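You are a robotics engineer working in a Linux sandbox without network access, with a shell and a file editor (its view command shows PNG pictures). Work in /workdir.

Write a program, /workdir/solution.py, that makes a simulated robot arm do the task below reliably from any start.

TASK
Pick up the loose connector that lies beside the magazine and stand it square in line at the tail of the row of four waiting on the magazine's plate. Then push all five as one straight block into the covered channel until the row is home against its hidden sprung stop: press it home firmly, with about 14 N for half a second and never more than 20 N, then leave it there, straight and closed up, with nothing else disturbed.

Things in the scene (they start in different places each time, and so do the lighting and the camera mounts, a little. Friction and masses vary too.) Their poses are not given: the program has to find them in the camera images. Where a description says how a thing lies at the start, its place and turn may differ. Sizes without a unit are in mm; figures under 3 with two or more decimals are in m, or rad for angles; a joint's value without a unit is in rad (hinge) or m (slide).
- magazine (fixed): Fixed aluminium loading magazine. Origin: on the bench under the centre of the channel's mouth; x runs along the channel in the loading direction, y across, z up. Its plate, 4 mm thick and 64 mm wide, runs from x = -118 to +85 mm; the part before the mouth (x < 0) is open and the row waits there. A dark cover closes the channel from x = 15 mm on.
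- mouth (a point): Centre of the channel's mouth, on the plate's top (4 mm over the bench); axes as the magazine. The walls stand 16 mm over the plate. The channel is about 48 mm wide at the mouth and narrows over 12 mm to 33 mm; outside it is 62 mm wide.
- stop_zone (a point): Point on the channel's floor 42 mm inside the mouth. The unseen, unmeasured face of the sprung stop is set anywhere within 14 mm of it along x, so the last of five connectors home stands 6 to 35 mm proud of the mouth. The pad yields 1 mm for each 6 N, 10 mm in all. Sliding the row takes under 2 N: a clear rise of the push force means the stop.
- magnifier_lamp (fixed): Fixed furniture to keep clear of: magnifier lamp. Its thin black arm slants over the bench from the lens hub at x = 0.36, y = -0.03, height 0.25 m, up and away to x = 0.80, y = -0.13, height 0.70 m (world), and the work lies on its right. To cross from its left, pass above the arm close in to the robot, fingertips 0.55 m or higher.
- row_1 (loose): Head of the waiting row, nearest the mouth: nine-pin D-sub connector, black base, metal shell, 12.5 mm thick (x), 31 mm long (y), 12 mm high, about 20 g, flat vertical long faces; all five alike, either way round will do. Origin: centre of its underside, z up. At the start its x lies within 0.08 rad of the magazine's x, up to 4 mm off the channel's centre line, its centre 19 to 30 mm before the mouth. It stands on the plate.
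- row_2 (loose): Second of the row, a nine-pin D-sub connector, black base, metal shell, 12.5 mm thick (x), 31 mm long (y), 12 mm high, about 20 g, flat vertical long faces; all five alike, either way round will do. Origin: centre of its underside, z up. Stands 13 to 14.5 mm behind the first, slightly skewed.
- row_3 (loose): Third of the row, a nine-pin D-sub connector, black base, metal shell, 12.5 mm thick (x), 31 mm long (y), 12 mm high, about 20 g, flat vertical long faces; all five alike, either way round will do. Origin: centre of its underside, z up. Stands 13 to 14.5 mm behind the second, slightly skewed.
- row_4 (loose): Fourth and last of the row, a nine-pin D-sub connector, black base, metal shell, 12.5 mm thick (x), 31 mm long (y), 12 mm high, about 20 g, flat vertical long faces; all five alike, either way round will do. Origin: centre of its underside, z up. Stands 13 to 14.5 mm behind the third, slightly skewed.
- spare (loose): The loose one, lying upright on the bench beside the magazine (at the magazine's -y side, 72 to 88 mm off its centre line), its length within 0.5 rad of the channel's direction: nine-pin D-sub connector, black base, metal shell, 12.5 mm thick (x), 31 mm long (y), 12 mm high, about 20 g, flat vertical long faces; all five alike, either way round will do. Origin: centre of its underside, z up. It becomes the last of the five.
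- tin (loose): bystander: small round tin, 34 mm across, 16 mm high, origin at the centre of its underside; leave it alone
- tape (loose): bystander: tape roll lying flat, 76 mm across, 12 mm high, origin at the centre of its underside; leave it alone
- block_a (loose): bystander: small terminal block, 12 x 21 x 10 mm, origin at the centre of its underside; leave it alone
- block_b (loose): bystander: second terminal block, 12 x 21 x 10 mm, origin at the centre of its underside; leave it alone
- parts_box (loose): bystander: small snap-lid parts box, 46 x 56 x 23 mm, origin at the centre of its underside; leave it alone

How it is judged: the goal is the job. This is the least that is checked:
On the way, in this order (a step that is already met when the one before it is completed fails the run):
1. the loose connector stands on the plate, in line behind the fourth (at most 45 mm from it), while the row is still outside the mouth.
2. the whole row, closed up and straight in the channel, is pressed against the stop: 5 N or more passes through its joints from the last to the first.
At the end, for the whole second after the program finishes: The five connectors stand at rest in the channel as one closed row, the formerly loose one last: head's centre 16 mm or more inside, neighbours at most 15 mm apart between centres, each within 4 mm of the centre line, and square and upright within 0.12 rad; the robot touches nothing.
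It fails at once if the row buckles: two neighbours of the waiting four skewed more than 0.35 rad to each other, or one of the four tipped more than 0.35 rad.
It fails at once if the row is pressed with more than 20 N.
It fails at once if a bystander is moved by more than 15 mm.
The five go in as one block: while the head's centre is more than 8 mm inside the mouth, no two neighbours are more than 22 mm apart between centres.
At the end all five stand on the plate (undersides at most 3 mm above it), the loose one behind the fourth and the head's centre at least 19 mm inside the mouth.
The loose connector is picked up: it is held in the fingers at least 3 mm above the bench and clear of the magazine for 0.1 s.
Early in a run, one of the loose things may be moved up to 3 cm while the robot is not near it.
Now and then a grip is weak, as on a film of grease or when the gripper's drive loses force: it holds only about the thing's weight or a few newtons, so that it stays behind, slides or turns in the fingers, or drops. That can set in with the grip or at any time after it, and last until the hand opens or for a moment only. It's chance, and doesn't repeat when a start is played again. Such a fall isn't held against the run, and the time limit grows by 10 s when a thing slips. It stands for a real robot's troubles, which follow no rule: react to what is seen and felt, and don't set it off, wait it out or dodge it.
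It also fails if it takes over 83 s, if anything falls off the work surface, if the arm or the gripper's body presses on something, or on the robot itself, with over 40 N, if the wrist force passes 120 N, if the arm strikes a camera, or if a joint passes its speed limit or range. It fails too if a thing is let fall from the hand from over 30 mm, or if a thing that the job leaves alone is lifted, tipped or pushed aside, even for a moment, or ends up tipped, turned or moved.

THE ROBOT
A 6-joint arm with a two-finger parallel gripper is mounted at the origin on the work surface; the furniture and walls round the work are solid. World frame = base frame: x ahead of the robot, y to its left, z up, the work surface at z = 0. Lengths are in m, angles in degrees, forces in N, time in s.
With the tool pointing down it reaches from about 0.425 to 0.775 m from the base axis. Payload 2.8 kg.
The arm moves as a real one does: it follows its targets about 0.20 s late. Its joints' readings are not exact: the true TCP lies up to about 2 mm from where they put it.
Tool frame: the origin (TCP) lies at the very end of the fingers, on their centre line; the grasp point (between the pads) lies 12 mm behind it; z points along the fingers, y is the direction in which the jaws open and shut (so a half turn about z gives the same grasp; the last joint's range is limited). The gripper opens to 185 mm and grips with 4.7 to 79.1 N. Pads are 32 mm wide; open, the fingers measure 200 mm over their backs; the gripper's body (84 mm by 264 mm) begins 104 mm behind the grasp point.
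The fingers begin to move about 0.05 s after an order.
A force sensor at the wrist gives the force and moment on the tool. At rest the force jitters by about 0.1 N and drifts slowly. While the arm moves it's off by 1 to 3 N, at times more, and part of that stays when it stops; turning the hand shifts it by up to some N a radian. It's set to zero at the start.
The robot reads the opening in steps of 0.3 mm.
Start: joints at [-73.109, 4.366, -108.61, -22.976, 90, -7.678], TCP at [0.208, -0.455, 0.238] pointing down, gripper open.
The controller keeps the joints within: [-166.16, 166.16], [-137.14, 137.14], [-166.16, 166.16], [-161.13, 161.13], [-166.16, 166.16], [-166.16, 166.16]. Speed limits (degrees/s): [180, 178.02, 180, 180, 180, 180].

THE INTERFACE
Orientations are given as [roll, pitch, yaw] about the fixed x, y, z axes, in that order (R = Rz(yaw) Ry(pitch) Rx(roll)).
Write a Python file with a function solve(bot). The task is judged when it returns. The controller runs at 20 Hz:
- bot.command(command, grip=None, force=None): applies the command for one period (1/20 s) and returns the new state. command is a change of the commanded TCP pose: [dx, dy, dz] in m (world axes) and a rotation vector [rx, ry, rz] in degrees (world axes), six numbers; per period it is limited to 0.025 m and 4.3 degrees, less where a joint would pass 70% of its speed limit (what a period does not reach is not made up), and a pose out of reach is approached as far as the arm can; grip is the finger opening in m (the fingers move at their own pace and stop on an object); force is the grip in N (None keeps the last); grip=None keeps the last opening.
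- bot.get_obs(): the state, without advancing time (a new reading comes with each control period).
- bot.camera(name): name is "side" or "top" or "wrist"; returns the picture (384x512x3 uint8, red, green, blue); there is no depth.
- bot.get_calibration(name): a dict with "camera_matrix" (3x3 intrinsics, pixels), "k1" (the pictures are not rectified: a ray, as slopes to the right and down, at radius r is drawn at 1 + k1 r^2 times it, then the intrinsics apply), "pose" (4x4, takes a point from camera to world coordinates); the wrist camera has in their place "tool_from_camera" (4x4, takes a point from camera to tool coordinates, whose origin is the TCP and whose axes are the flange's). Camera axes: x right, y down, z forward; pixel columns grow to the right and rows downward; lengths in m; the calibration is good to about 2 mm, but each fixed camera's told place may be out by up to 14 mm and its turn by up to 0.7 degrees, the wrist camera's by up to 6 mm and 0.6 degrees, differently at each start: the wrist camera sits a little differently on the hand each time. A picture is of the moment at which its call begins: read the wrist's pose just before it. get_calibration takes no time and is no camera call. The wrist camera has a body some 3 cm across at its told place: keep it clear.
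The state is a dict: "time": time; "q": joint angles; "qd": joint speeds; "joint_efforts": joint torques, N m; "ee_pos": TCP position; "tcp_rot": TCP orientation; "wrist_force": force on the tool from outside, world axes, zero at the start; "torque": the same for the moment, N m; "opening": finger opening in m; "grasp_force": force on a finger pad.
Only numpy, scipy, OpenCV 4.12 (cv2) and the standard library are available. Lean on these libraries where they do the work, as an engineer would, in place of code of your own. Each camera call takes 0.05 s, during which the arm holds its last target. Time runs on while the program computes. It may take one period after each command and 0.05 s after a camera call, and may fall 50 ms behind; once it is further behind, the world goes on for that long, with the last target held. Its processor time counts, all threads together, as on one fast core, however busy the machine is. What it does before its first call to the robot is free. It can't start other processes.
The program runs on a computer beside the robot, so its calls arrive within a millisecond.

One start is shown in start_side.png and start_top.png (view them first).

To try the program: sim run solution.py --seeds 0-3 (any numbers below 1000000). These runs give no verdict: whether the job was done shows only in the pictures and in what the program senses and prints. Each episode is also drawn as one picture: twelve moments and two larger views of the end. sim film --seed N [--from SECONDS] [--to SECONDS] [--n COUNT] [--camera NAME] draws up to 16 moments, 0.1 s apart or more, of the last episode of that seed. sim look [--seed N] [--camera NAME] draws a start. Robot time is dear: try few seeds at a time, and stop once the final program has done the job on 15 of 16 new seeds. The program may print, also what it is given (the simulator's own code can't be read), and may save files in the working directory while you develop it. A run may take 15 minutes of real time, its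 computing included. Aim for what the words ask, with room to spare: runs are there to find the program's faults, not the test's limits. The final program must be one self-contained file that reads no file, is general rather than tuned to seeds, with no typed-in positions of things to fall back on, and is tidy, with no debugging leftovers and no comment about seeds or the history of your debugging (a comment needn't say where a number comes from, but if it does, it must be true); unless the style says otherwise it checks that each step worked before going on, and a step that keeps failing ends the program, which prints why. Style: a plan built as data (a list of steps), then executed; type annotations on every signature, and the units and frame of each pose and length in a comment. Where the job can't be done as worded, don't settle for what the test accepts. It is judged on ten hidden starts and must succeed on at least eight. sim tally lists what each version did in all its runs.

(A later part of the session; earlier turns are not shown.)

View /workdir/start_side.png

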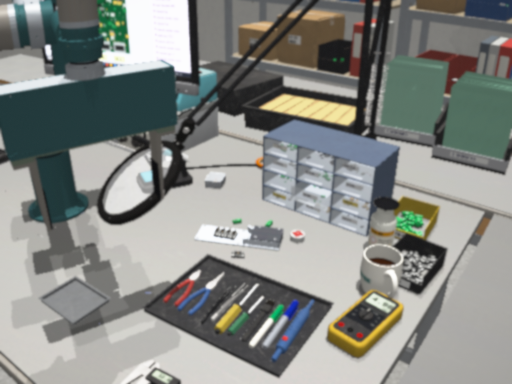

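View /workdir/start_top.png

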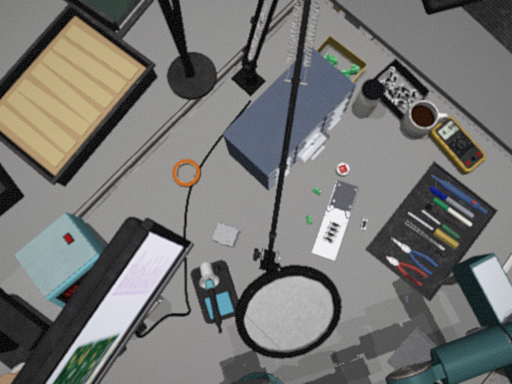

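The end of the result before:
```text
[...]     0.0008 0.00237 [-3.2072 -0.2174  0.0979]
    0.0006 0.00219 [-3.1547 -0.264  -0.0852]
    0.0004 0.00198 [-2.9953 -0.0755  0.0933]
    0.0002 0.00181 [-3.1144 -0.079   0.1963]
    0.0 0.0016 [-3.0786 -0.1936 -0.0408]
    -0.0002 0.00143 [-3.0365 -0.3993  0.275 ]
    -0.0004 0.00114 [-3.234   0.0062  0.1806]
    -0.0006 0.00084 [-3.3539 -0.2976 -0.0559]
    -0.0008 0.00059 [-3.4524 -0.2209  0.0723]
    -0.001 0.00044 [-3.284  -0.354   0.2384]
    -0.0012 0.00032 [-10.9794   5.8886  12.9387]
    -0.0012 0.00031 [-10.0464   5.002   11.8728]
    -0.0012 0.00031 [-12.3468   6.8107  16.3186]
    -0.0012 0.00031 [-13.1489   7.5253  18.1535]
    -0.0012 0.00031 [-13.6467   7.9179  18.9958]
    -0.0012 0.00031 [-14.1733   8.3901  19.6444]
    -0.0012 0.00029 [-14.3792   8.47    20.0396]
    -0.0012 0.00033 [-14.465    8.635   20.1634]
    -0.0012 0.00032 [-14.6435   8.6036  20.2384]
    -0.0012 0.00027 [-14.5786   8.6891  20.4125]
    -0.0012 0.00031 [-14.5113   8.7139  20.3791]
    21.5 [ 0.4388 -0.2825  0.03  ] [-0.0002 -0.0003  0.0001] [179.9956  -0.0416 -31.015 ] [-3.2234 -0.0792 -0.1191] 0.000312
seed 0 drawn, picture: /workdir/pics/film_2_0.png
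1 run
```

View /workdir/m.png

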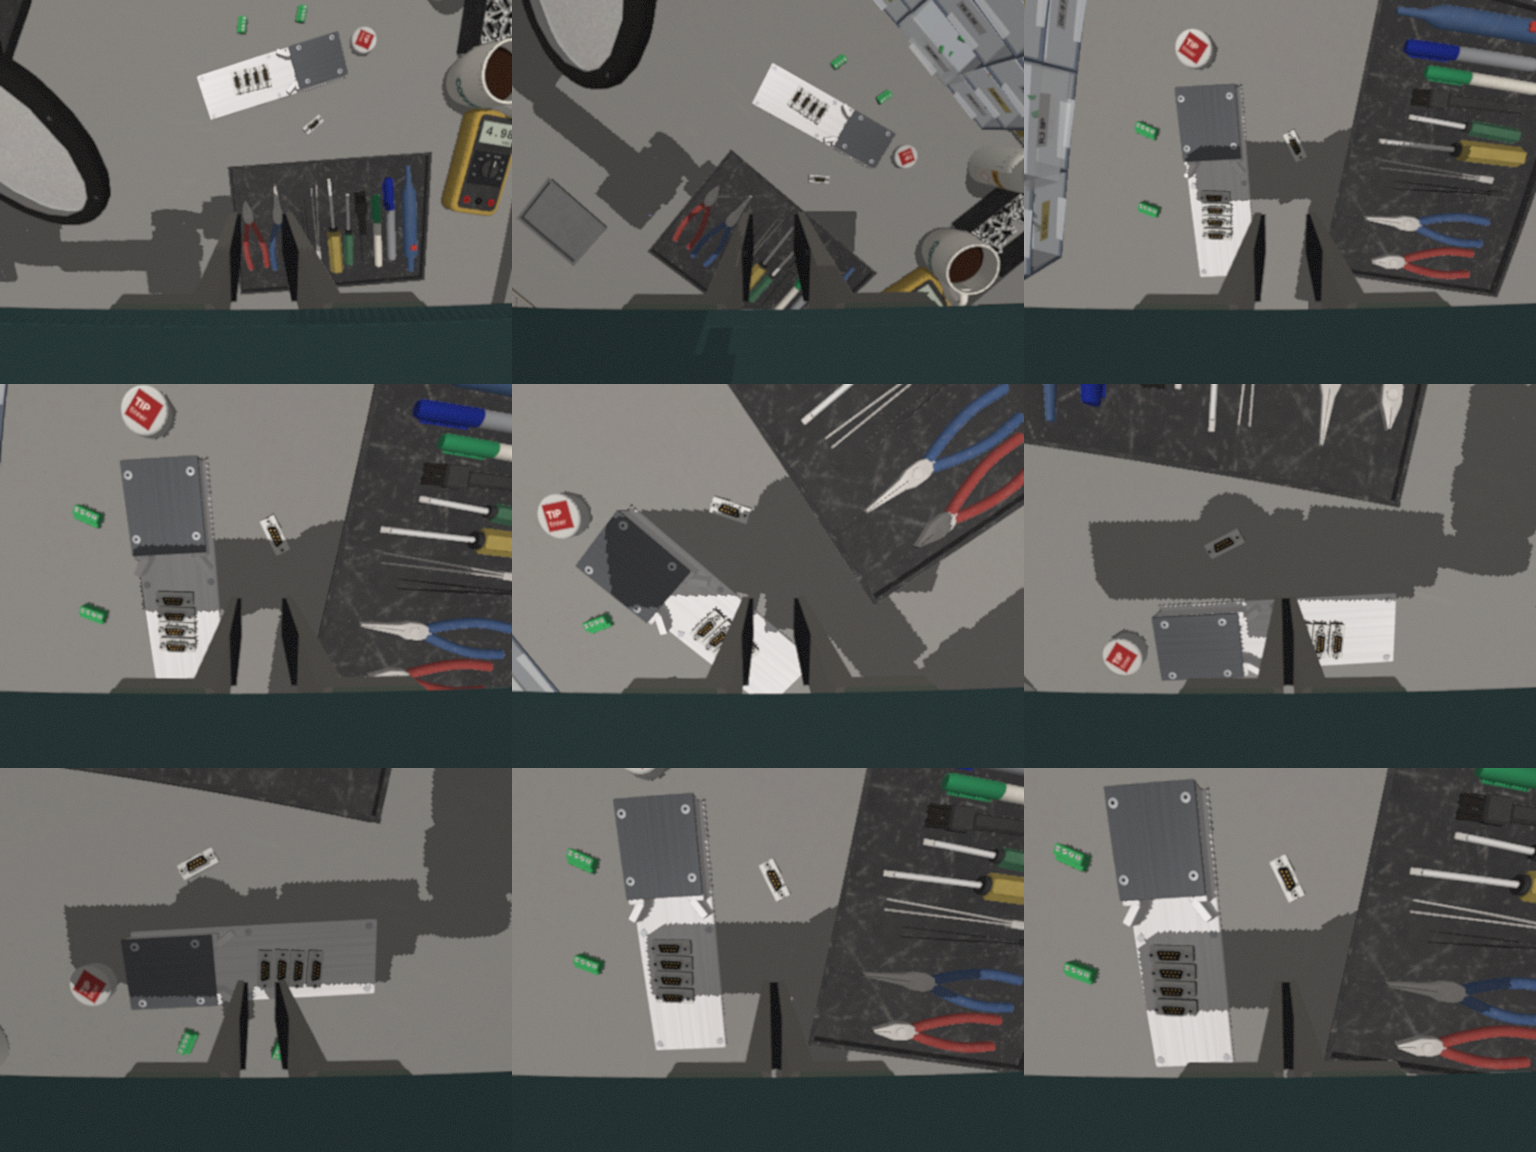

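```bash
cd /workdir; python3 -c "
import pickle,cv2,numpy as np
cal,top,side,shots,log=pickle.load(open('data/p2.pkl','rb'))
g=lambda im:(255*(im[...,::-1]/255.)**.7).astype(np.uint8)
a=cv2.resize(g(shots[8][2])[0:310,60:320],None,fx=4,fy=4,interpolation=cv2.INTER_CUBIC)
cv2.imwrite('m.png',a)
a=cv2.resize(g(shots[6][2])[60:320,100:400],None,fx=4,fy=4,interpolation=cv2.INTER_CUBIC)
cv2.imwrite('m2.png',a)
import itertools
for l in log[160:260]:print(round(l['time'],2),(l['cp']*1e3).round(1),((l['ee_pos']-l['cp'])*1e3).round(2),l['tcp_rot'].round(2),l['wrist_force'].round(1))
"
```

View /workdir/m.png

View /workdir/m2.png

View /workdir/pics/film_2_0.png

```text
8.25 [ 469.7 -289.4  100. ] [ 0.68 -0.52  1.42] [-1.7995e+02 -1.4000e-01 -3.0690e+01] [-3.3 -0.5  0.1]
8.3 [ 469.7 -289.4  100. ] [ 0.57 -0.52  1.26] [-1.7996e+02 -1.4000e-01 -3.0810e+01] [-3.1 -0.4  0. ]
8.35 [ 469.7 -289.4  100. ] [ 0.48 -0.52  1.16] [-1.7997e+02 -1.3000e-01 -3.0880e+01] [-3.4 -0.5  0.4]
8.4 [ 469.7 -289.4  100. ] [ 0.42 -0.52  1.09] [-1.7998e+02 -1.3000e-01 -3.0930e+01] [-3.3 -0.4  0.2]
8.45 [ 469.7 -289.4  100. ] [ 0.38 -0.5   1.05] [-1.7999e+02 -1.3000e-01 -3.0960e+01] [-3.3 -0.3  0.3]
8.5 [ 469.7 -289.4  100. ] [ 0.35 -0.48  0.98] [-1.7999e+02 -1.3000e-01 -3.0970e+01] [-3.1 -0.3  0.1]
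8.55 [ 469.7 -289.4  100. ] [ 0.3  -0.48  0.93] [-1.800e+02 -1.200e-01 -3.098e+01] [-3.3 -0.3  0. ]
8.65 [ 469.7 -289.4   98. ] [ 0.23 -0.47  2.82] [ 1.8e+02 -1.2e-01 -3.1e+01] [-3.2 -0.5  0. ]
8.7 [ 469.7 -289.4   92.4] [ 0.31 -0.54  8.43] [ 1.7999e+02 -1.4000e-01 -3.1000e+01] [-3.3 -0.3  0.3]
8.75 [ 469.7 -289.4   83.8] [ 0.61 -0.76 16.61] [179.98  -0.22 -31.  ] [-3.  -0.1  0.8]
8.8 [ 469.7 -289.4   73.1] [ 1.09 -1.13 25.52] [179.96  -0.34 -31.  ] [-2.9 -0.2  1.2]
8.85 [ 469.7 -289.4   61.9] [ 1.51 -1.46 32.95] [179.95  -0.43 -31.  ] [-3.6 -0.1  1.1]
8.9 [ 469.7 -289.4   51.3] [ 1.69 -1.59 37.23] [179.95  -0.46 -31.  ] [-3.1 -0.9  1.1]
8.95 [ 469.7 -289.4   42.6] [ 1.62 -1.53 37.57] [179.95  -0.41 -31.  ] [-4.2 -1.   0.5]
9.0 [ 469.7 -289.4   37. ] [ 1.27 -1.28 33.6 ] [179.96  -0.31 -31.  ] [-3.2 -1.   0.8]
9.05 [ 469.7 -289.4   35. ] [ 0.75 -0.85 25.79] [ 1.7998e+02 -1.6000e-01 -3.1000e+01] [-3.7 -1.  -0.2]
9.1 [ 469.7 -289.4   35. ] [ 0.04 -0.27 16.84] [-1.7999e+02  2.0000e-02 -3.1000e+01] [-3.6 -0.5 -1.1]
9.15 [ 469.7 -289.4   35. ] [-0.64  0.27  9.83] [-1.7997e+02  1.7000e-01 -3.0990e+01] [-2.9 -0.2 -1.2]
9.2 [ 469.7 -289.4   35. ] [-1.02  0.55  5.18] [-179.96    0.24  -31.  ] [-3.3 -0.6 -1.6]
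9.25 [ 469.7 -289.4   35. ] [-0.87  0.47  2.84] [-179.97    0.19  -31.  ] [-3.3 -0.2 -0.8]
9.3 [ 469.7 -289.4   35. ] [-0.46  0.12  1.98] [-1.7998e+02  8.0000e-02 -3.1000e+01] [-3.2 -0.4 -0.4]
9.35 [ 469.7 -289.4   35. ] [ 0.04 -0.3   1.94] [ 1.8e+02 -5.0e-02 -3.1e+01] [-2.9 -0.3 -0.1]
9.4 [ 469.7 -289.4   35. ] [ 0.41 -0.6   2.04] [ 1.7999e+02 -1.4000e-01 -3.1000e+01] [-3.2 -0.3  0.2]
9.45 [ 469.7 -289.4   35. ] [ 0.57 -0.7   2.06] [179.98  -0.19 -31.  ] [-3.2 -0.3  0. ]
9.5 [ 469.7 -289.4   35. ] [ 0.61 -0.75  1.99] [179.98  -0.21 -31.  ] [-3.3 -0.3 -0.1]
9.55 [ 469.7 -289.4   35. ] [ 0.58 -0.71  1.83] [179.98  -0.21 -31.  ] [-3.2 -0.3 -0. ]
9.65 [ 469.6 -289.3   35. ] [ 0.46 -0.75  1.43] [ 1.7998e+02 -1.7000e-01 -3.1000e+01] [-3.2 -0.5  0.1]
9.7 [ 469.5 -288.8   35. ] [ 0.52 -1.08  1.28] [ 1.7998e+02 -1.6000e-01 -3.1020e+01] [-3.2 -0.4  0. ]
9.75 [ 469.4 -288.2   35. ] [ 0.61 -1.74  1.16] [ 1.7998e+02 -1.5000e-01 -3.1160e+01] [-3.3 -0.6  0. ]
9.8 [ 469.1 -287.2   35. ] [ 0.7  -2.62  1.06] [ 1.7999e+02 -1.4000e-01 -3.1510e+01] [-3.2 -0.5  0.2]
9.85 [ 468.8 -286.    35. ] [ 0.91 -3.41  0.91] [ 1.7999e+02 -1.3000e-01 -3.2130e+01] [-3.  -0.4  0.4]
9.9 [ 468.5 -284.7   35. ] [ 1.02 -4.13  0.57] [ 1.7999e+02 -1.0000e-01 -3.3060e+01] [-3.4 -0.1 -0. ]
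9.95 [ 468.1 -283.1   35. ] [ 1.09 -4.82  0.16] [ 1.7999e+02 -6.0000e-02 -3.4330e+01] [-3.  -0.  -0.1]
10.0 [ 467.7 -281.4   35. ] [ 1.04 -5.45 -0.41] [ 1.7998e+02  1.0000e-02 -3.5940e+01] [-2.7  0.2 -0.2]
10.05 [ 467.2 -279.5   35. ] [ 0.97 -5.94 -1.08] [ 1.7998e+02  8.0000e-02 -3.7890e+01] [-2.6  0.4 -0.1]
10.1 [ 466.7 -277.6   35. ] [ 0.86 -6.26 -1.81] [ 1.7996e+02  1.6000e-01 -4.0130e+01] [-2.  -0.2 -0.2]
10.15 [ 466.2 -275.7   35. ] [ 0.79 -6.55 -2.25] [179.95   0.21 -42.64] [-2.1  0.6 -0.6]
10.2 [ 465.8 -273.7   35. ] [ 0.8 -6.8 -2.4] [179.93   0.22 -45.35] [-2.2  0.4 -0.5]
10.25 [ 465.3 -271.8   35. ] [ 0.87 -6.95 -2.37] [179.92   0.21 -48.24] [-2.5  0.3  0.1]
10.3 [ 464.8 -270.    35. ] [ 0.87 -6.95 -2.36] [179.9    0.21 -51.22] [-1.2 -0.3  0.4]
10.35 [ 464.4 -268.3   35. ] [ 0.86 -6.81 -2.31] [179.88   0.2  -54.25] [-1.  -0.6 -0.4]
10.4 [ 464.  -266.7   35. ] [ 0.79 -6.49 -2.3 ] [179.87   0.19 -57.27] [-1.1  0.5  0.3]
10.45 [ 463.7 -265.3   35. ] [ 0.69 -6.06 -2.27] [179.85   0.19 -60.21] [-0.7  0.6 -0.3]
10.5 [ 463.4 -264.1   35. ] [ 0.52 -5.5  -2.29] [179.83   0.18 -63.01] [-0.1 -0.2  0.6]
10.55 [ 463.1 -263.2   35. ] [ 0.34 -4.79 -2.31] [179.82   0.18 -65.62] [ 0.4 -0.   0.4]
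10.6 [ 463.  -262.5   35. ] [ 0.14 -4.01 -2.29] [ 1.7981e+02  1.7000e-01 -6.7990e+01] [ 0.6 -0.2  0.2]
10.65 [ 462.9 -262.1   35. ] [-0.06 -3.15 -2.27] [ 1.798e+02  1.600e-01 -7.005e+01] [ 0.7 -0.3  0.4]
10.7 [ 462.8 -262.    35. ] [-0.32 -2.18 -2.28] [ 1.7979e+02  1.6000e-01 -7.1780e+01] [ 1.1 -0.3  0.6]
10.75 [ 462.8 -262.    35. ] [-0.54 -1.33 -2.29] [ 1.7978e+02  1.6000e-01 -7.3150e+01] [ 0.5 -0.4  0.3]
10.8 [ 462.8 -262.    35. ] [-0.68 -0.7  -2.28] [ 1.7978e+02  1.5000e-01 -7.4140e+01] [ 0.4 -0.5  0.1]
10.85 [ 462.8 -262.    35. ] [-0.78 -0.32 -2.2 ] [ 1.7978e+02  1.5000e-01 -7.4810e+01] [ 0.6 -0.3 -0.4]
10.9 [ 462.8 -262.    35. ] [-0.75 -0.16 -1.89] [ 1.798e+02  1.200e-01 -7.525e+01] [ 1.1 -0.2 -0.1]
10.95 [ 462.8 -262.    35. ] [-0.57 -0.16 -1.39] [ 1.7983e+02  7.0000e-02 -7.5540e+01] [ 1.1 -0.3 -0.2]
11.0 [ 462.8 -262.    35. ] [-0.38 -0.26 -0.87] [ 1.7987e+02  2.0000e-02 -7.5720e+01] [ 1.1 -0.2 -0.3]
11.05 [ 462.8 -262.    35. ] [-0.21 -0.34 -0.39] [ 1.799e+02 -2.000e-02 -7.583e+01] [ 1.2 -0.2 -0. ]
11.1 [ 462.8 -262.    35. ] [-0.12 -0.38 -0.06] [ 1.7993e+02 -4.0000e-02 -7.5900e+01] [ 0.9 -0.5 -0.1]
11.15 [ 462.8 -262.    35. ] [-0.03 -0.43  0.19] [ 1.7994e+02 -7.0000e-02 -7.5940e+01] [ 0.8 -0.2 -0.2]
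11.2 [ 462.8 -262.    35. ] [-0.   -0.46  0.35] [ 1.7995e+02 -8.0000e-02 -7.5970e+01] [ 0.8 -0.2 -0.2]
11.3 [ 463.  -261.9   35. ] [-0.11 -0.5   0.57] [ 1.7997e+02 -1.0000e-01 -7.5990e+01] [ 0.8 -0.3 -0.1]
11.35 [ 463.5 -261.9   35. ] [-0.62 -0.52  0.64] [ 1.7997e+02 -1.0000e-01 -7.6020e+01] [ 0.7 -0.3 -0.2]
11.4 [ 464.4 -261.9   35. ] [-1.51 -0.49  0.64] [ 1.7997e+02 -1.0000e-01 -7.6160e+01] [ 0.8 -0.4 -0.1]
11.45 [ 465.7 -261.8   35. ] [-2.68 -0.43  0.61] [ 1.7997e+02 -1.0000e-01 -7.6500e+01] [ 0.8 -0.4 -0.4]
11.5 [ 467.2 -261.7   35. ] [-4.08 -0.25  0.61] [ 1.7997e+02 -1.0000e-01 -7.7120e+01] [ 0.9 -0.4 -0.7]
11.55 [ 469.  -261.7   35. ] [-5.66  0.07  0.61] [ 1.7998e+02 -1.0000e-01 -7.8050e+01] [ 0.8 -0.2 -0.2]
11.6 [ 471.1 -261.6   35. ] [-6.86  0.15  1.02] [-1.7998e+02 -1.5000e-01 -7.9320e+01] [ 0.7 -0.3  0. ]
11.65 [ 473.3 -261.5   35. ] [-7.67 -0.01  1.74] [-179.91   -0.21  -80.94] [ 1.3 -0.4  0.4]
11.7 [ 475.8 -261.3   35. ] [-8.24 -0.26  2.42] [-179.85   -0.26  -82.88] [ 1.1 -0.9  0.4]
11.75 [ 478.3 -261.2   35. ] [-8.73 -0.44  2.82] [-179.81   -0.28  -85.12] [ 1.7 -1.3  0.3]
11.8 [ 480.8 -261.1   35. ] [-9.24 -0.5   2.92] [-179.79   -0.28  -87.63] [ 1.6 -0.7  0.3]
11.85 [ 483.4 -261.    35. ] [-9.61 -0.48  2.9 ] [-179.78   -0.26  -90.35] [ 1.6 -1.3  0.4]
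11.9 [ 485.9 -260.9   35. ] [-9.81 -0.48  2.87] [-179.77   -0.25  -93.23] [ 2.6 -1.4 -0.1]
11.95 [ 488.3 -260.8   35. ] [-9.82 -0.47  2.84] [-179.77   -0.23  -96.22] [ 3.4 -1.6 -0.4]
12.0 [ 490.6 -260.7   35. ] [-9.62 -0.46  2.82] [-179.76   -0.21  -99.25] [ 2.9 -1.9 -0.5]
12.05 [ 492.6 -260.6   35. ] [-9.18 -0.45  2.87] [-179.75   -0.2  -102.26] [ 2.9 -1.3 -0.7]
12.1 [ 494.4 -260.5   35. ] [-8.62 -0.4   2.84] [-179.75   -0.18 -105.2 ] [ 3.2 -1.8 -0.4]
12.15 [ 496.  -260.4   35. ] [-7.86 -0.4   2.85] [-1.7974e+02 -1.7000e-01 -1.0801e+02] [ 4.  -2.1 -0.2]
12.2 [ 497.2 -260.3   35. ] [-6.92 -0.35  2.9 ] [-1.7973e+02 -1.6000e-01 -1.1062e+02] [ 3.6 -2.6  0.6]
12.25 [ 498.1 -260.3   35. ] [-5.91 -0.31  2.89] [-1.7973e+02 -1.4000e-01 -1.1298e+02] [ 3.7 -1.7 -0. ]
12.3 [ 498.7 -260.3   35. ] [-4.76 -0.26  2.9 ] [-1.7972e+02 -1.3000e-01 -1.1505e+02] [ 3.6 -2.3 -0.3]
12.35 [ 498.8 -260.3   35. ] [-3.47 -0.17  2.92] [-1.7972e+02 -1.2000e-01 -1.1678e+02] [ 4.2 -2.3 -0.2]
12.4 [ 498.8 -260.3   35. ] [-2.37 -0.14  2.92] [-1.7972e+02 -1.2000e-01 -1.1814e+02] [ 3.5 -2.5 -0.4]
12.45 [ 498.8 -260.3   35. ] [-1.54 -0.09  2.93] [-1.7971e+02 -1.1000e-01 -1.1913e+02] [ 3.5 -2.8  0.3]
12.5 [ 498.8 -260.3   35. ] [-1.04 -0.07  2.86] [-1.7973e+02 -1.1000e-01 -1.1980e+02] [ 4.  -2.6  0.1]
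12.55 [ 498.8 -260.3   35. ] [-0.7  -0.04  2.59] [-1.7978e+02 -1.0000e-01 -1.2024e+02] [ 3.9 -2.7  0.3]
12.6 [ 498.8 -260.3   35. ] [-0.51 -0.22  2.29] [-1.7983e+02 -1.2000e-01 -1.2053e+02] [ 4.1 -2.8  0.2]
12.65 [ 498.8 -260.3   35. ] [-0.33 -0.3   1.95] [-1.7987e+02 -1.2000e-01 -1.2072e+02] [ 4.  -2.9  0.1]
12.7 [ 498.8 -260.3   35. ] [-0.19 -0.35  1.64] [-1.7990e+02 -1.2000e-01 -1.2083e+02] [ 4.  -3.1 -0.1]
12.75 [ 498.8 -260.3   35. ] [-0.12 -0.38  1.39] [-1.7993e+02 -1.2000e-01 -1.2090e+02] [ 3.7 -3.1  0.2]
12.8 [ 498.8 -260.3   35. ] [-0.05 -0.43  1.22] [-1.7995e+02 -1.2000e-01 -1.2094e+02] [ 3.9 -2.8  0.1]
12.85 [ 498.8 -260.3   35. ] [-0.02 -0.42  1.07] [-1.7997e+02 -1.1000e-01 -1.2097e+02] [ 3.9 -3.   0.1]
12.95 [ 499.6 -259.    35. ] [-0.72 -1.75  0.92] [-1.7999e+02 -1.2000e-01 -1.2099e+02] [ 3.9 -3.1  0. ]
13.0 [ 501.8 -255.3   35. ] [-2.91 -5.41  0.87] [-1.8000e+02 -1.1000e-01 -1.2101e+02] [ 3.8 -3.3  0.1]
13.05 [ 505.3 -249.5   35. ] [ -6.   -10.61   0.85] [ 1.8000e+02 -1.1000e-01 -1.2104e+02] [ 3.6 -3.7  0.1]
13.1 [ 509.5 -242.6   35. ] [ -9.29 -16.1    0.82] [ 1.7999e+02 -1.2000e-01 -1.2107e+02] [ 3.5 -3.6 -0.3]
13.15 [ 513.9 -235.1   35. ] [-12.03 -20.73   0.79] [ 1.7999e+02 -1.1000e-01 -1.2110e+02] [ 3.8 -4.2 -0.1]
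13.2 [ 518.1 -228.1   35. ] [-13.63 -23.46   0.77] [ 1.7998e+02 -1.1000e-01 -1.2111e+02] [ 3.3 -3.9  0.3]
13.25 [ 521.6 -222.4   35. ] [-13.72 -23.74   0.78] [ 1.7999e+02 -1.1000e-01 -1.2110e+02] [ 3.7 -3.4 -0.1]
13.3 [ 523.8 -218.7   35. ] [-12.22 -21.32   0.78] [ 1.7999e+02 -1.1000e-01 -1.2105e+02] [ 4.5 -3.2 -0.5]
13.35 [ 524.6 -217.4   35. ] [ -9.27 -16.48   0.8 ] [ 1.7999e+02 -1.1000e-01 -1.2099e+02] [ 4.8 -2.8  0.2]
13.4 [ 524.6 -217.4   35. ] [ -6.   -11.02   0.81] [ 1.8000e+02 -1.1000e-01 -1.2093e+02] [ 4.5 -2.2 -0.1]
```

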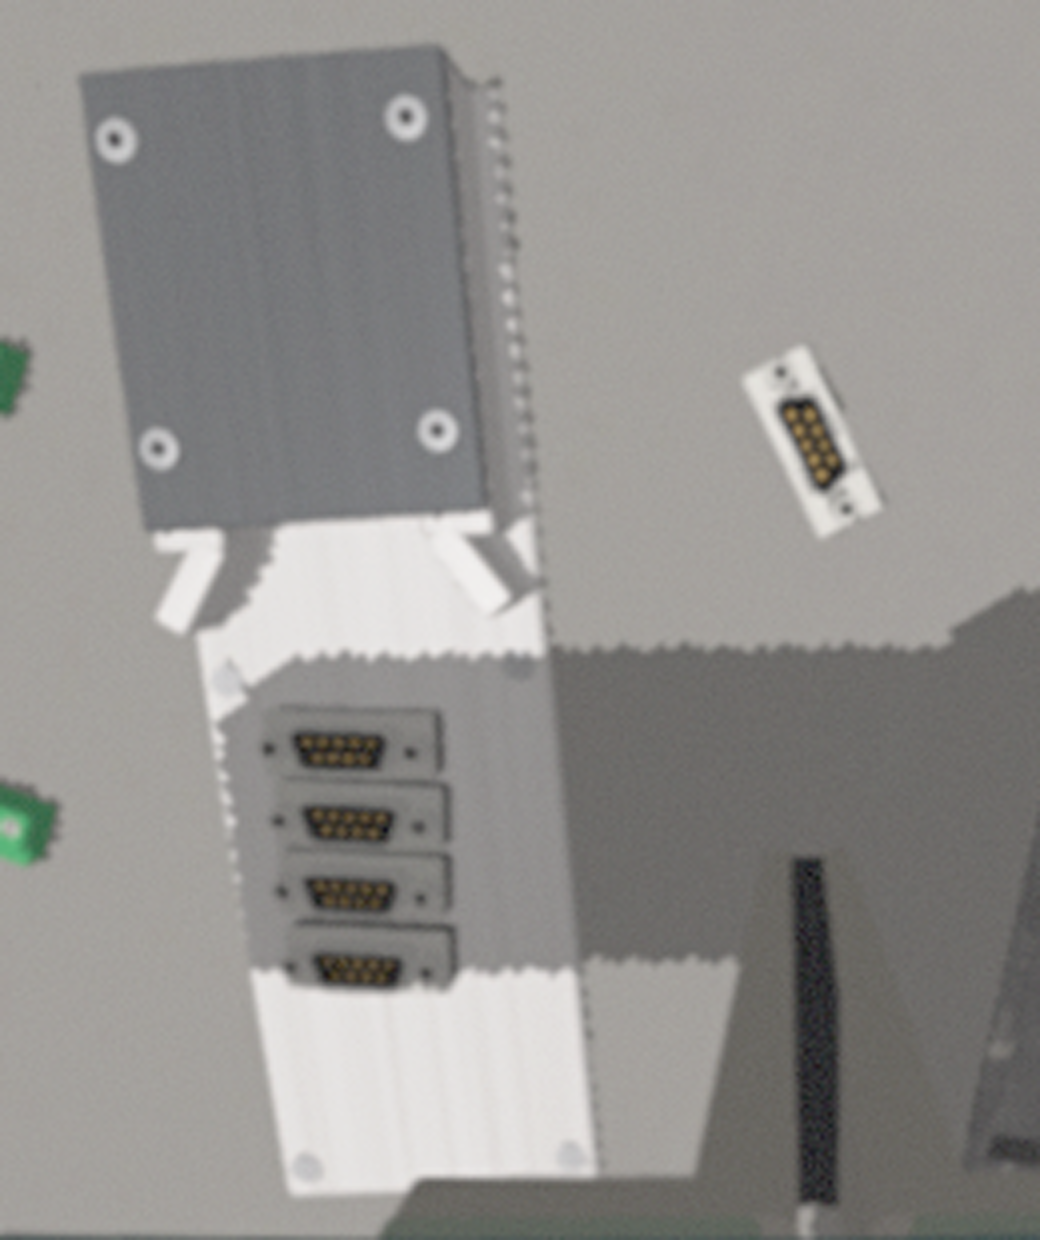

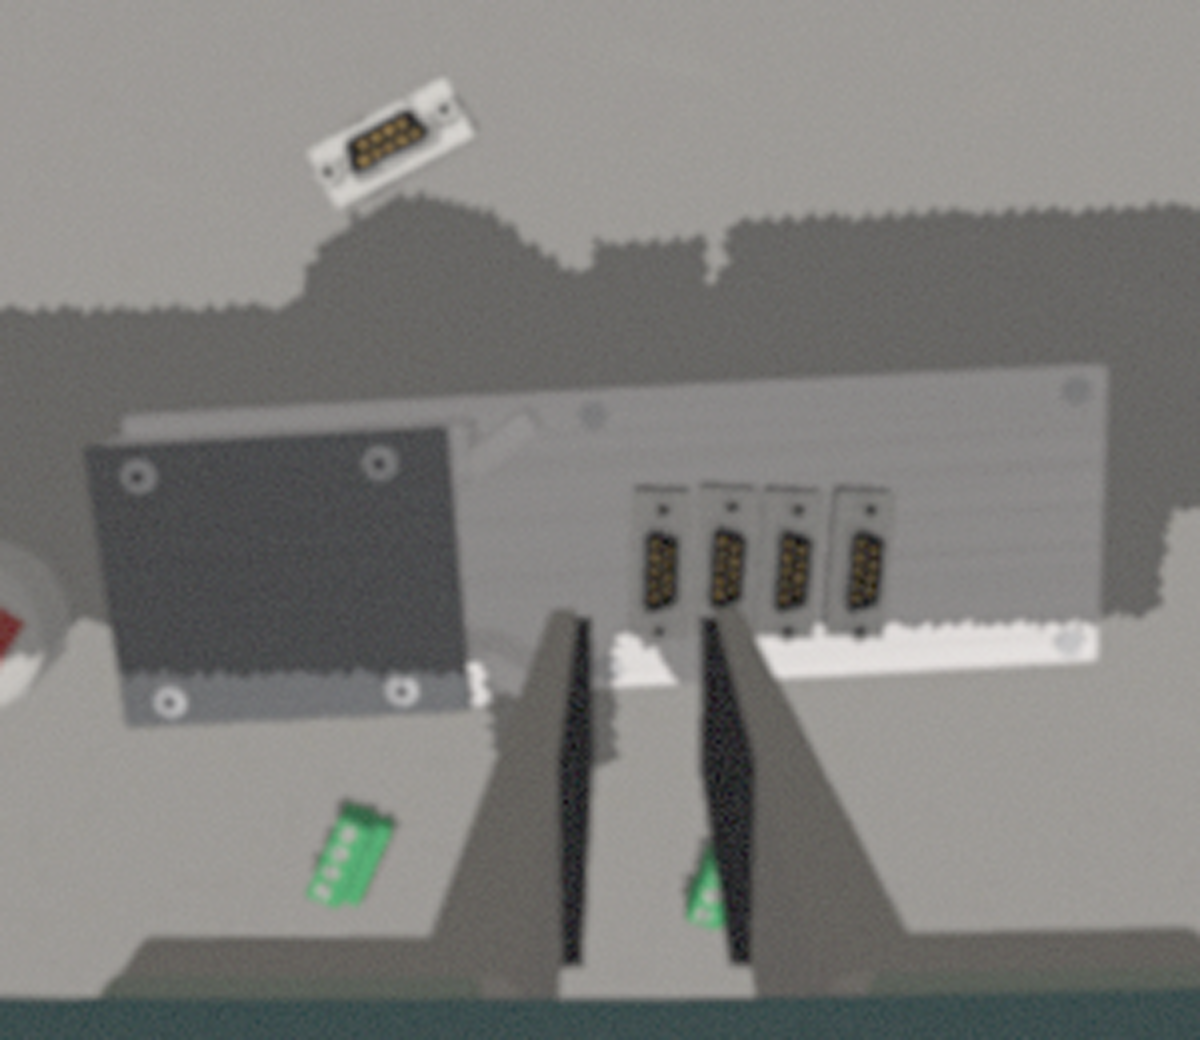

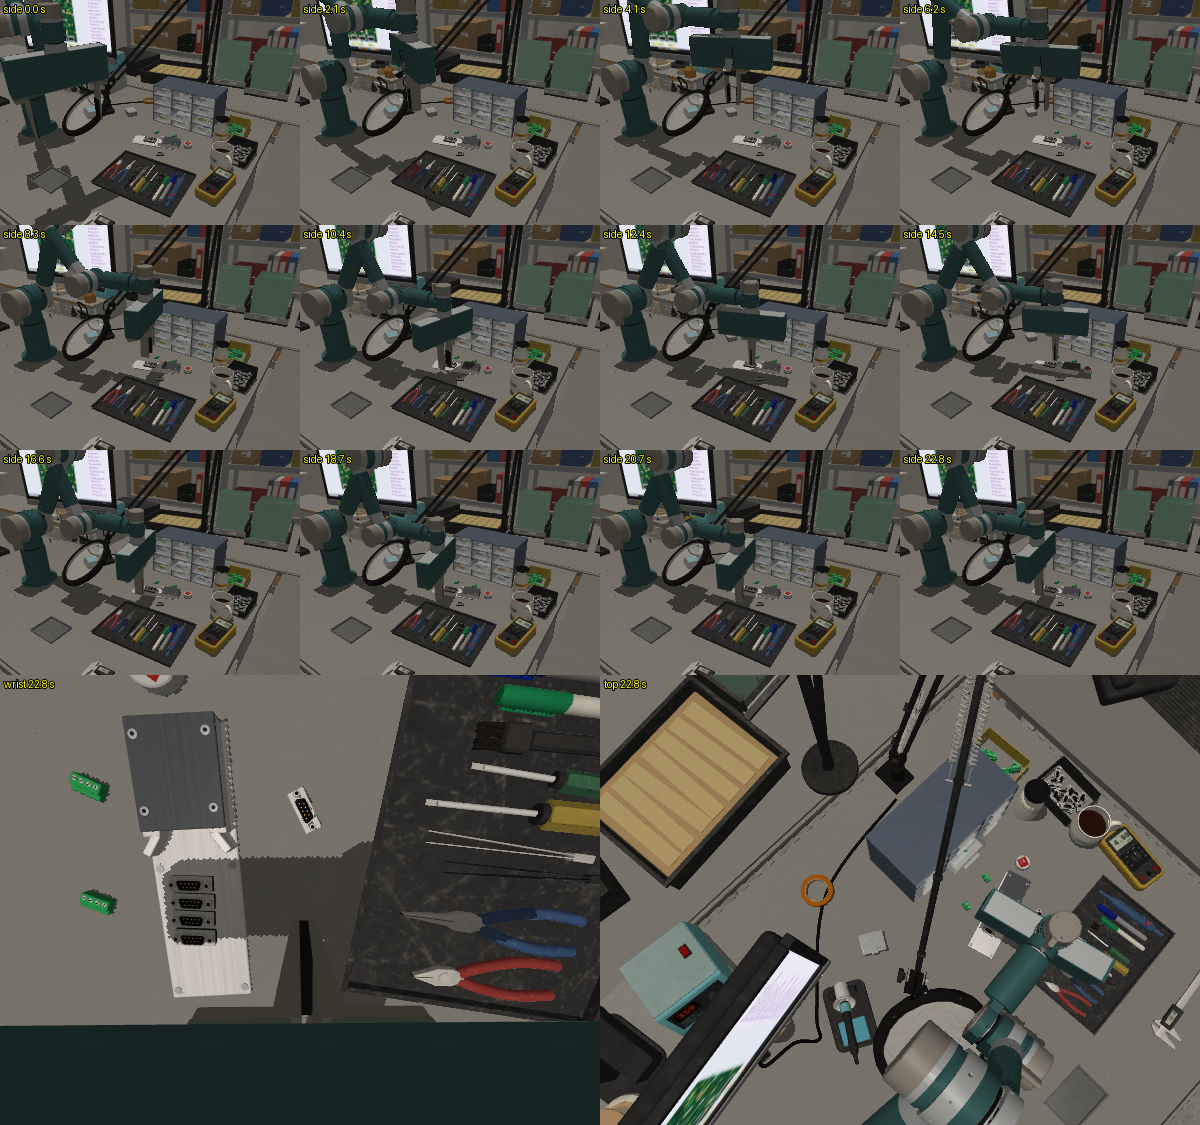

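```bash
cd /workdir; cat > dev/c.py <<'E'
import numpy as np, cv2, pickle
from scipy.optimize import least_squares
from scipy.spatial.transform import Rotation as R
np.set_printoptions(precision=4,suppress=True,linewidth=160)
cal,top,side,shots,log=pickle.load(open('/workdir/data/p2.pkl','rb'))
def T(o):
    M=np.eye(4);M[:3,:3]=R.from_euler('xyz',o['tcp_rot'],degrees=True).as_matrix();M[:3,3]=o['ee_pos'];return M
def proj(c,P,X):
    K=c['camera_matrix'];x=(np.asarray(X)-P[:3,3])@P[:3,:3];n=x[...,:2]/x[...,2:];n=n*(1+c['k1']*(n**2).sum(-1,keepdims=True));return n*K[0,0]+K[:2,2]
E
cat > dev/rect.py <<'E'
from c import *
h=np.radians(-31);c,s=np.cos(h),np.sin(h)
gx,gy=np.meshgrid(np.arange(-130,100,.25),np.arange(50,-110,-.25))
out=[]
for n,o,im in shots[2:8]:
    X=np.dstack([.54+(c*gx-s*gy)/1e3,-.25+(s*gx+c*gy)/1e3,gx*0+.016])
    out.append(cv2.remap(im[...,::-1],proj(cal['wrist'],T(o)@cal['wrist']['tool_from_camera'],X).astype(np.float32),None,cv2.INTER_CUBIC))
cv2.imwrite('../m.png',np.vstack([np.hstack(out[i:i+2]) for i in (0,2,4)]))
a=np.hstack([cv2.resize(top[230:370,220:360,::-1],None,fx=5,fy=5,interpolation=2),cv2.resize(side[100:240,85:225,::-1],None,fx=5,fy=5,interpolation=2)])
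cv2.imwrite('../m2.png',(255*(a/255.)**.6).astype(np.uint8))
E
cd dev; python3 rect.py
```

View /workdir/m.png

View /workdir/m2.png

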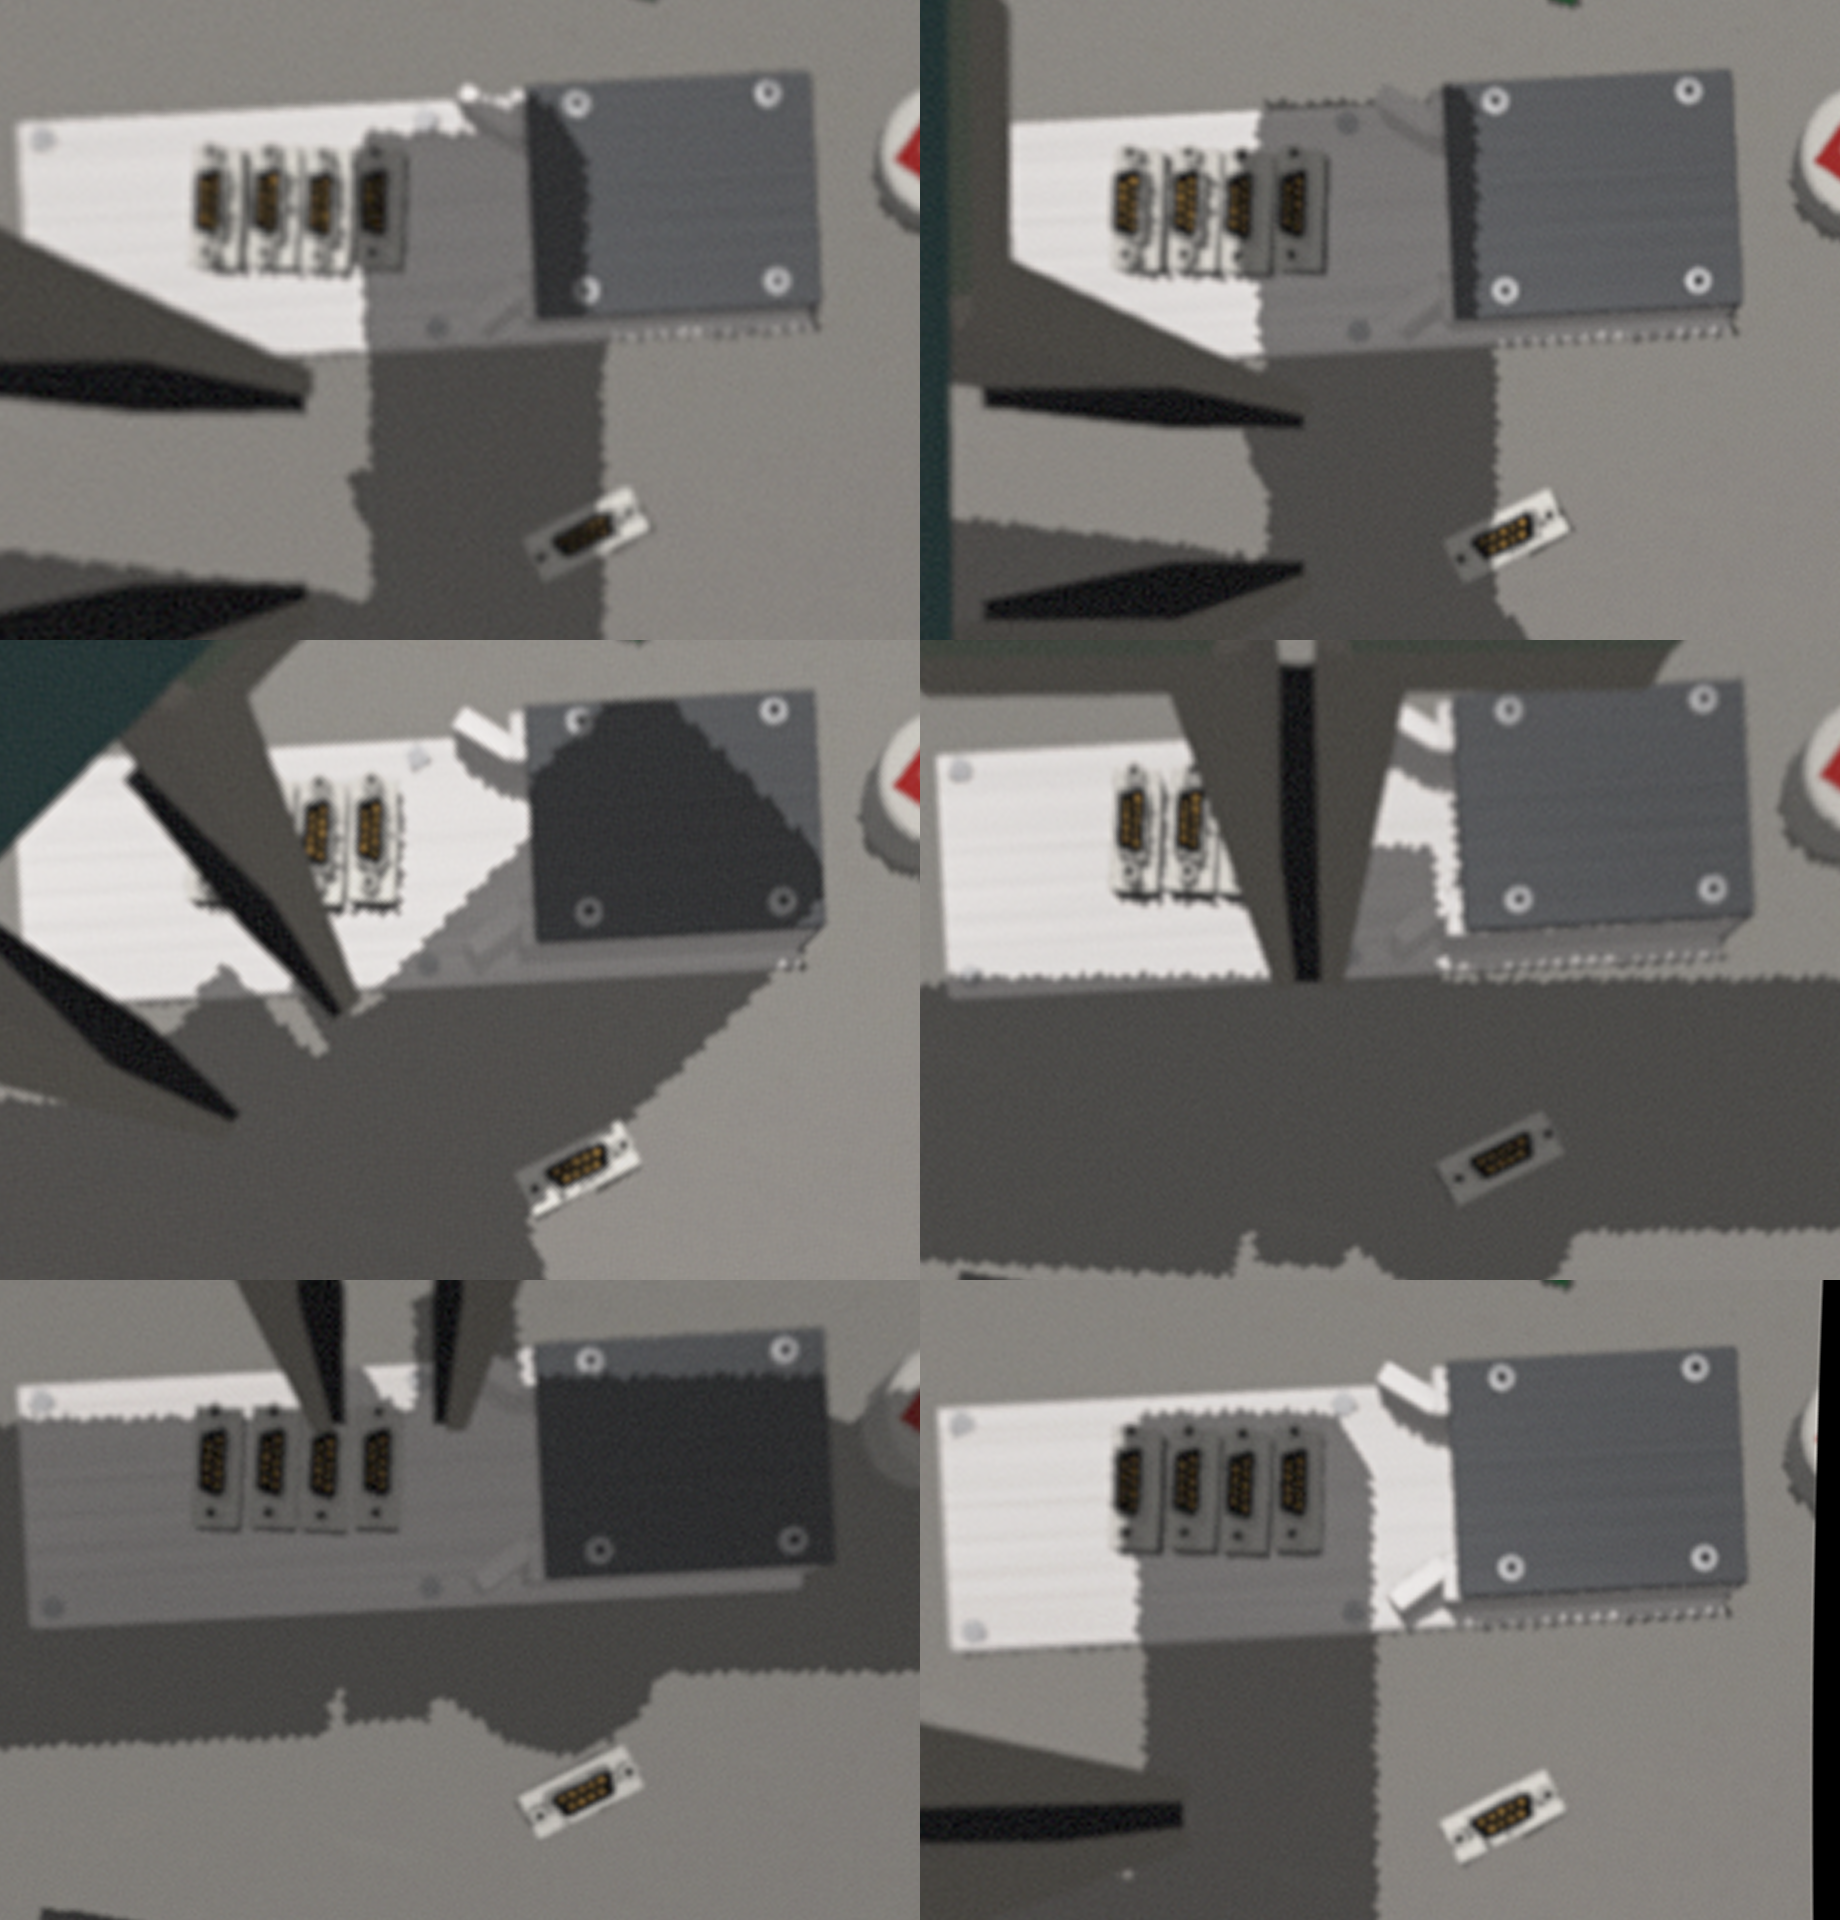

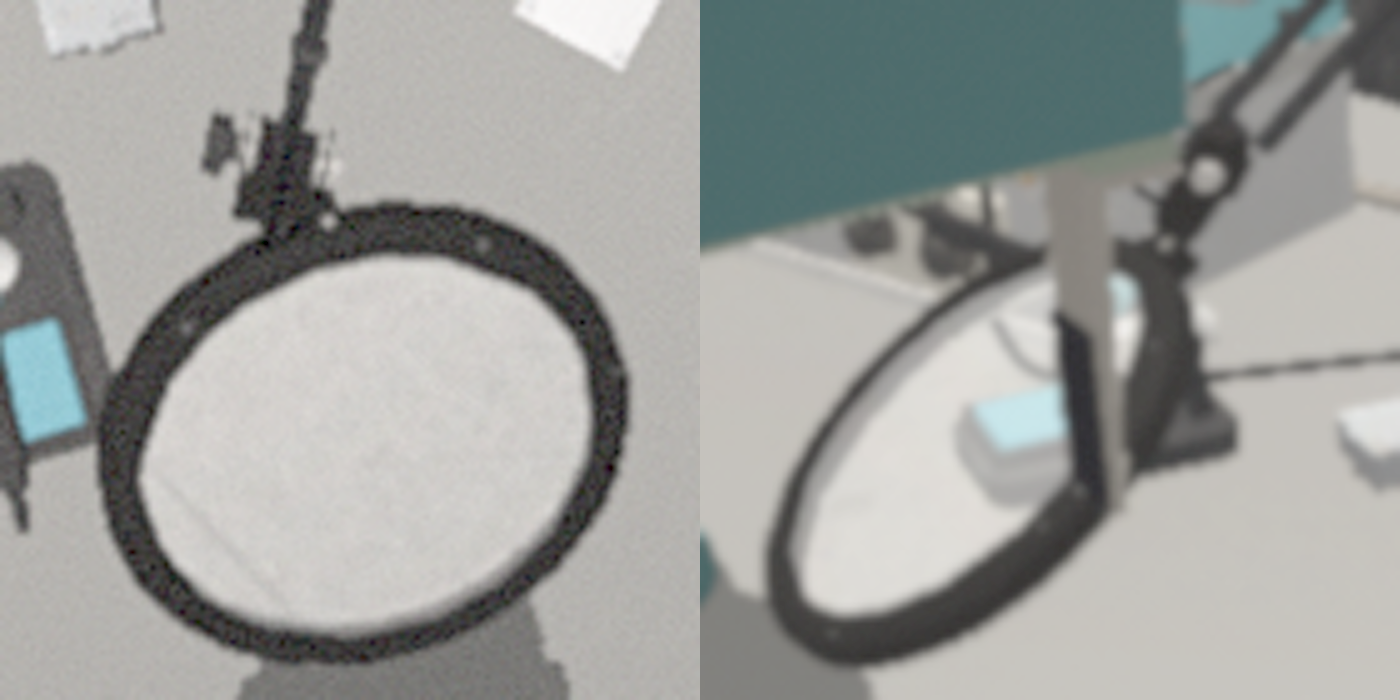

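```bash
cd /workdir/dev; cat > clear.py <<'E'
from c import *
ct=cal['top']
def ray(u,v):
    n=cv2.undistortPoints(np.array([[[u,v]]],float),ct['camera_matrix'],np.array([ct['k1'],0,0,0]))[0,0];return ct['pose'][:3,:3]@[*n,1]
O=ct['pose'][:3,3]
def atz(u,v,z): d=ray(u,v);return O+d*(z-O[2])/d[2]
nrm=R.from_rotvec([.184,-.544,0]).apply([0,0,1]);c0=np.array([.234,-.076,.109])
pts=[]
b=np.array([(105,400),(150,320),(230,252),(330,212),(400,203),(470,210),(540,240),(595,295),(622,360),(628,410),(610,490),(560,570),(480,630)])
for a,e in zip(b[:-1],b[1:]):
  for t in np.linspace(0,1,8):
    u,v=(a+(e-a)*t)/5+[219.6,229.6];d=ray(u,v);p=O+d*((c0-O)@nrm)/(d@nrm)
    pts+=[p+[0,0,k] for k in(-.025,-.01,0,.015)]
for u,v,z in[(335,200,.2),(335,200,.17),(335,160,.25),(335,160,.21),(315,125,.26),(315,125,.23),(205,130,.25),(240,200,.2)]: pts.append(atz(u/5+219.6,v/5+229.6,z))
for t in np.linspace(0,1,80): pts.append(np.array([.36,-.03,.25])*(1-t)+t*np.array([.8,-.13,.7])+[0,-.008,-.035])
lamp=np.array(pts)
a,e=np.array([.553,-.037]),np.array([.766,-.255])
dr=[[*(a+(e-a)*t),z] for t in np.linspace(0,1,60) for z in np.linspace(.06,.185,12)]
dr+=[[*(a+np.array([.715,.7])*t),z] for t in np.linspace(0,.1,12) for z in np.linspace(.06,.185,12)]
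for cx,cy,r,hh in[(.785,-.308,.032,.14),(.719,-.442,.048,.105)]:
    dr+=[[cx+r*np.cos(t),cy+r*np.sin(t),z] for t in np.linspace(0,6.3,30) for z in np.linspace(.05,hh,6)]
dr=np.array(dr)
D=np.load('../data/dist.npy')
def clr(pos,Rm,obs):
    out=[]
    for x,y,h in D:
        Rz=R.from_euler('z',h,degrees=True);p=np.array([x,y,0])+Rz.apply(np.array(pos)/1e3);l=(Rz*Rm).inv().apply(obs-p)
        q=abs(l-[0,0,-.165])-[.042,.132,.049];out.append((np.linalg.norm(np.maximum(q,0),axis=1)+np.minimum(q.max(1),0)).min())
    return np.sort(out)*1e3
def hand(yaw=0,fw=0,rt=0): return R.from_euler('x',rt,degrees=True)*R.from_euler('z',yaw,degrees=True)*R.from_euler('y',fw,degrees=True)*R.from_euler('x',180,degrees=True)
if __name__=='__main__':
  for n,p,Rm in [('A place',(-95,0,8),hand(90)),('B place',(-99,0,12),hand()),('B place10',(-100,0,12),hand(0,10)),('B push0',(-112,0,6),hand()),('B push0 8',(-112,0,6),hand(0,8)),('B push0 12',(-112,0,6),hand(0,12)),('B push0 r12',(-112,0,6),hand(0,0,12)),('B -85',(-85,0,6),hand()),('B end',(-20,0,6),hand()),('B end r12',(-20,0,6),hand(0,0,12)),('B end f8',(-20,0,6),hand(0,8,0)),('B end f8r15',(-20,0,6),hand(0,8,15)),('B end y-15',(-20,0,6),hand(-15)),('view',(-70,-80,35),hand()),('view',(-30,-80,35),hand(90)),('view',(-30,-80,35),hand(45)),('v',(-90,0,30),hand(0,10)),('pick',(35,-72,3),hand(60,10)),('pick',(35,-72,3),hand(120,10)),('pick',(-20,-72,3),hand(60,10))]:
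    print(f'{n:14s}lamp',clr(p,Rm,lamp)[[0,1,2,5,30]].round(),'front',clr(p,Rm,dr)[[0,1,2,5,30]].round())
E
python3 clear.py
```

```text
A place       lamp [-42. -41. -41. -40.  -7.] front [68. 71. 73. 76. 95.]
B place       lamp [ 0. 13. 14. 25. 66.] front [22. 27. 29. 33. 51.]
B place10     lamp [24. 33. 39. 46. 86.] front [ 5. 10. 16. 22. 38.]
B push0       lamp [-9. -0. 11. 14. 61.] front [33. 34. 35. 37. 59.]
B push0 8     lamp [11. 16. 27. 31. 77.] front [16. 23. 23. 28. 46.]
B push0 12    lamp [25. 25. 36. 40. 86.] front [ 9. 11. 18. 24. 41.]
B push0 r12   lamp [-2. -0.  8. 12. 56.] front [51. 56. 58. 62. 81.]
B -85         lamp [11. 27. 28. 39. 78.] front [15. 21. 22. 28. 46.]
B end         lamp [ 60.  76.  77.  88. 124.] front [-9. -5. -0.  3. 21.]
B end r12     lamp [ 62.  68.  71.  76. 122.] front [13. 18. 24. 28. 47.]
B end f8      lamp [ 79.  94.  96. 107. 142.] front [-15. -12.  -8.  -6.  11.]
B end f8r15   lamp [ 83.  90.  90.  91. 146.] front [14. 18. 23. 25. 44.]
B end y-15    lamp [ 78.  82.  83.  99. 141.] front [-8. -4. -0.  1. 21.]
view          lamp [34. 40. 42. 54. 99.] front [ 78.  85.  91.  95. 113.]
view          lamp [-0.  3.  4. 25. 70.] front [ 52.  55.  55.  57. 109.]
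view          lamp [ 2. 17. 18. 29. 73.] front [ 61.  61.  64.  69. 116.]
v             lamp [18. 34. 34. 45. 81.] front [ 0.  7. 14. 20. 36.]
pick          lamp [ 64.  77.  80.  93. 135.] front [ 5.  5.  5.  5. 33.]
pick          lamp [ 50.  55.  57.  83. 129.] front [20. 21. 21. 24. 45.]
pick          lamp [11. 26. 27. 38. 84.] front [10. 11. 12. 20. 82.]
```

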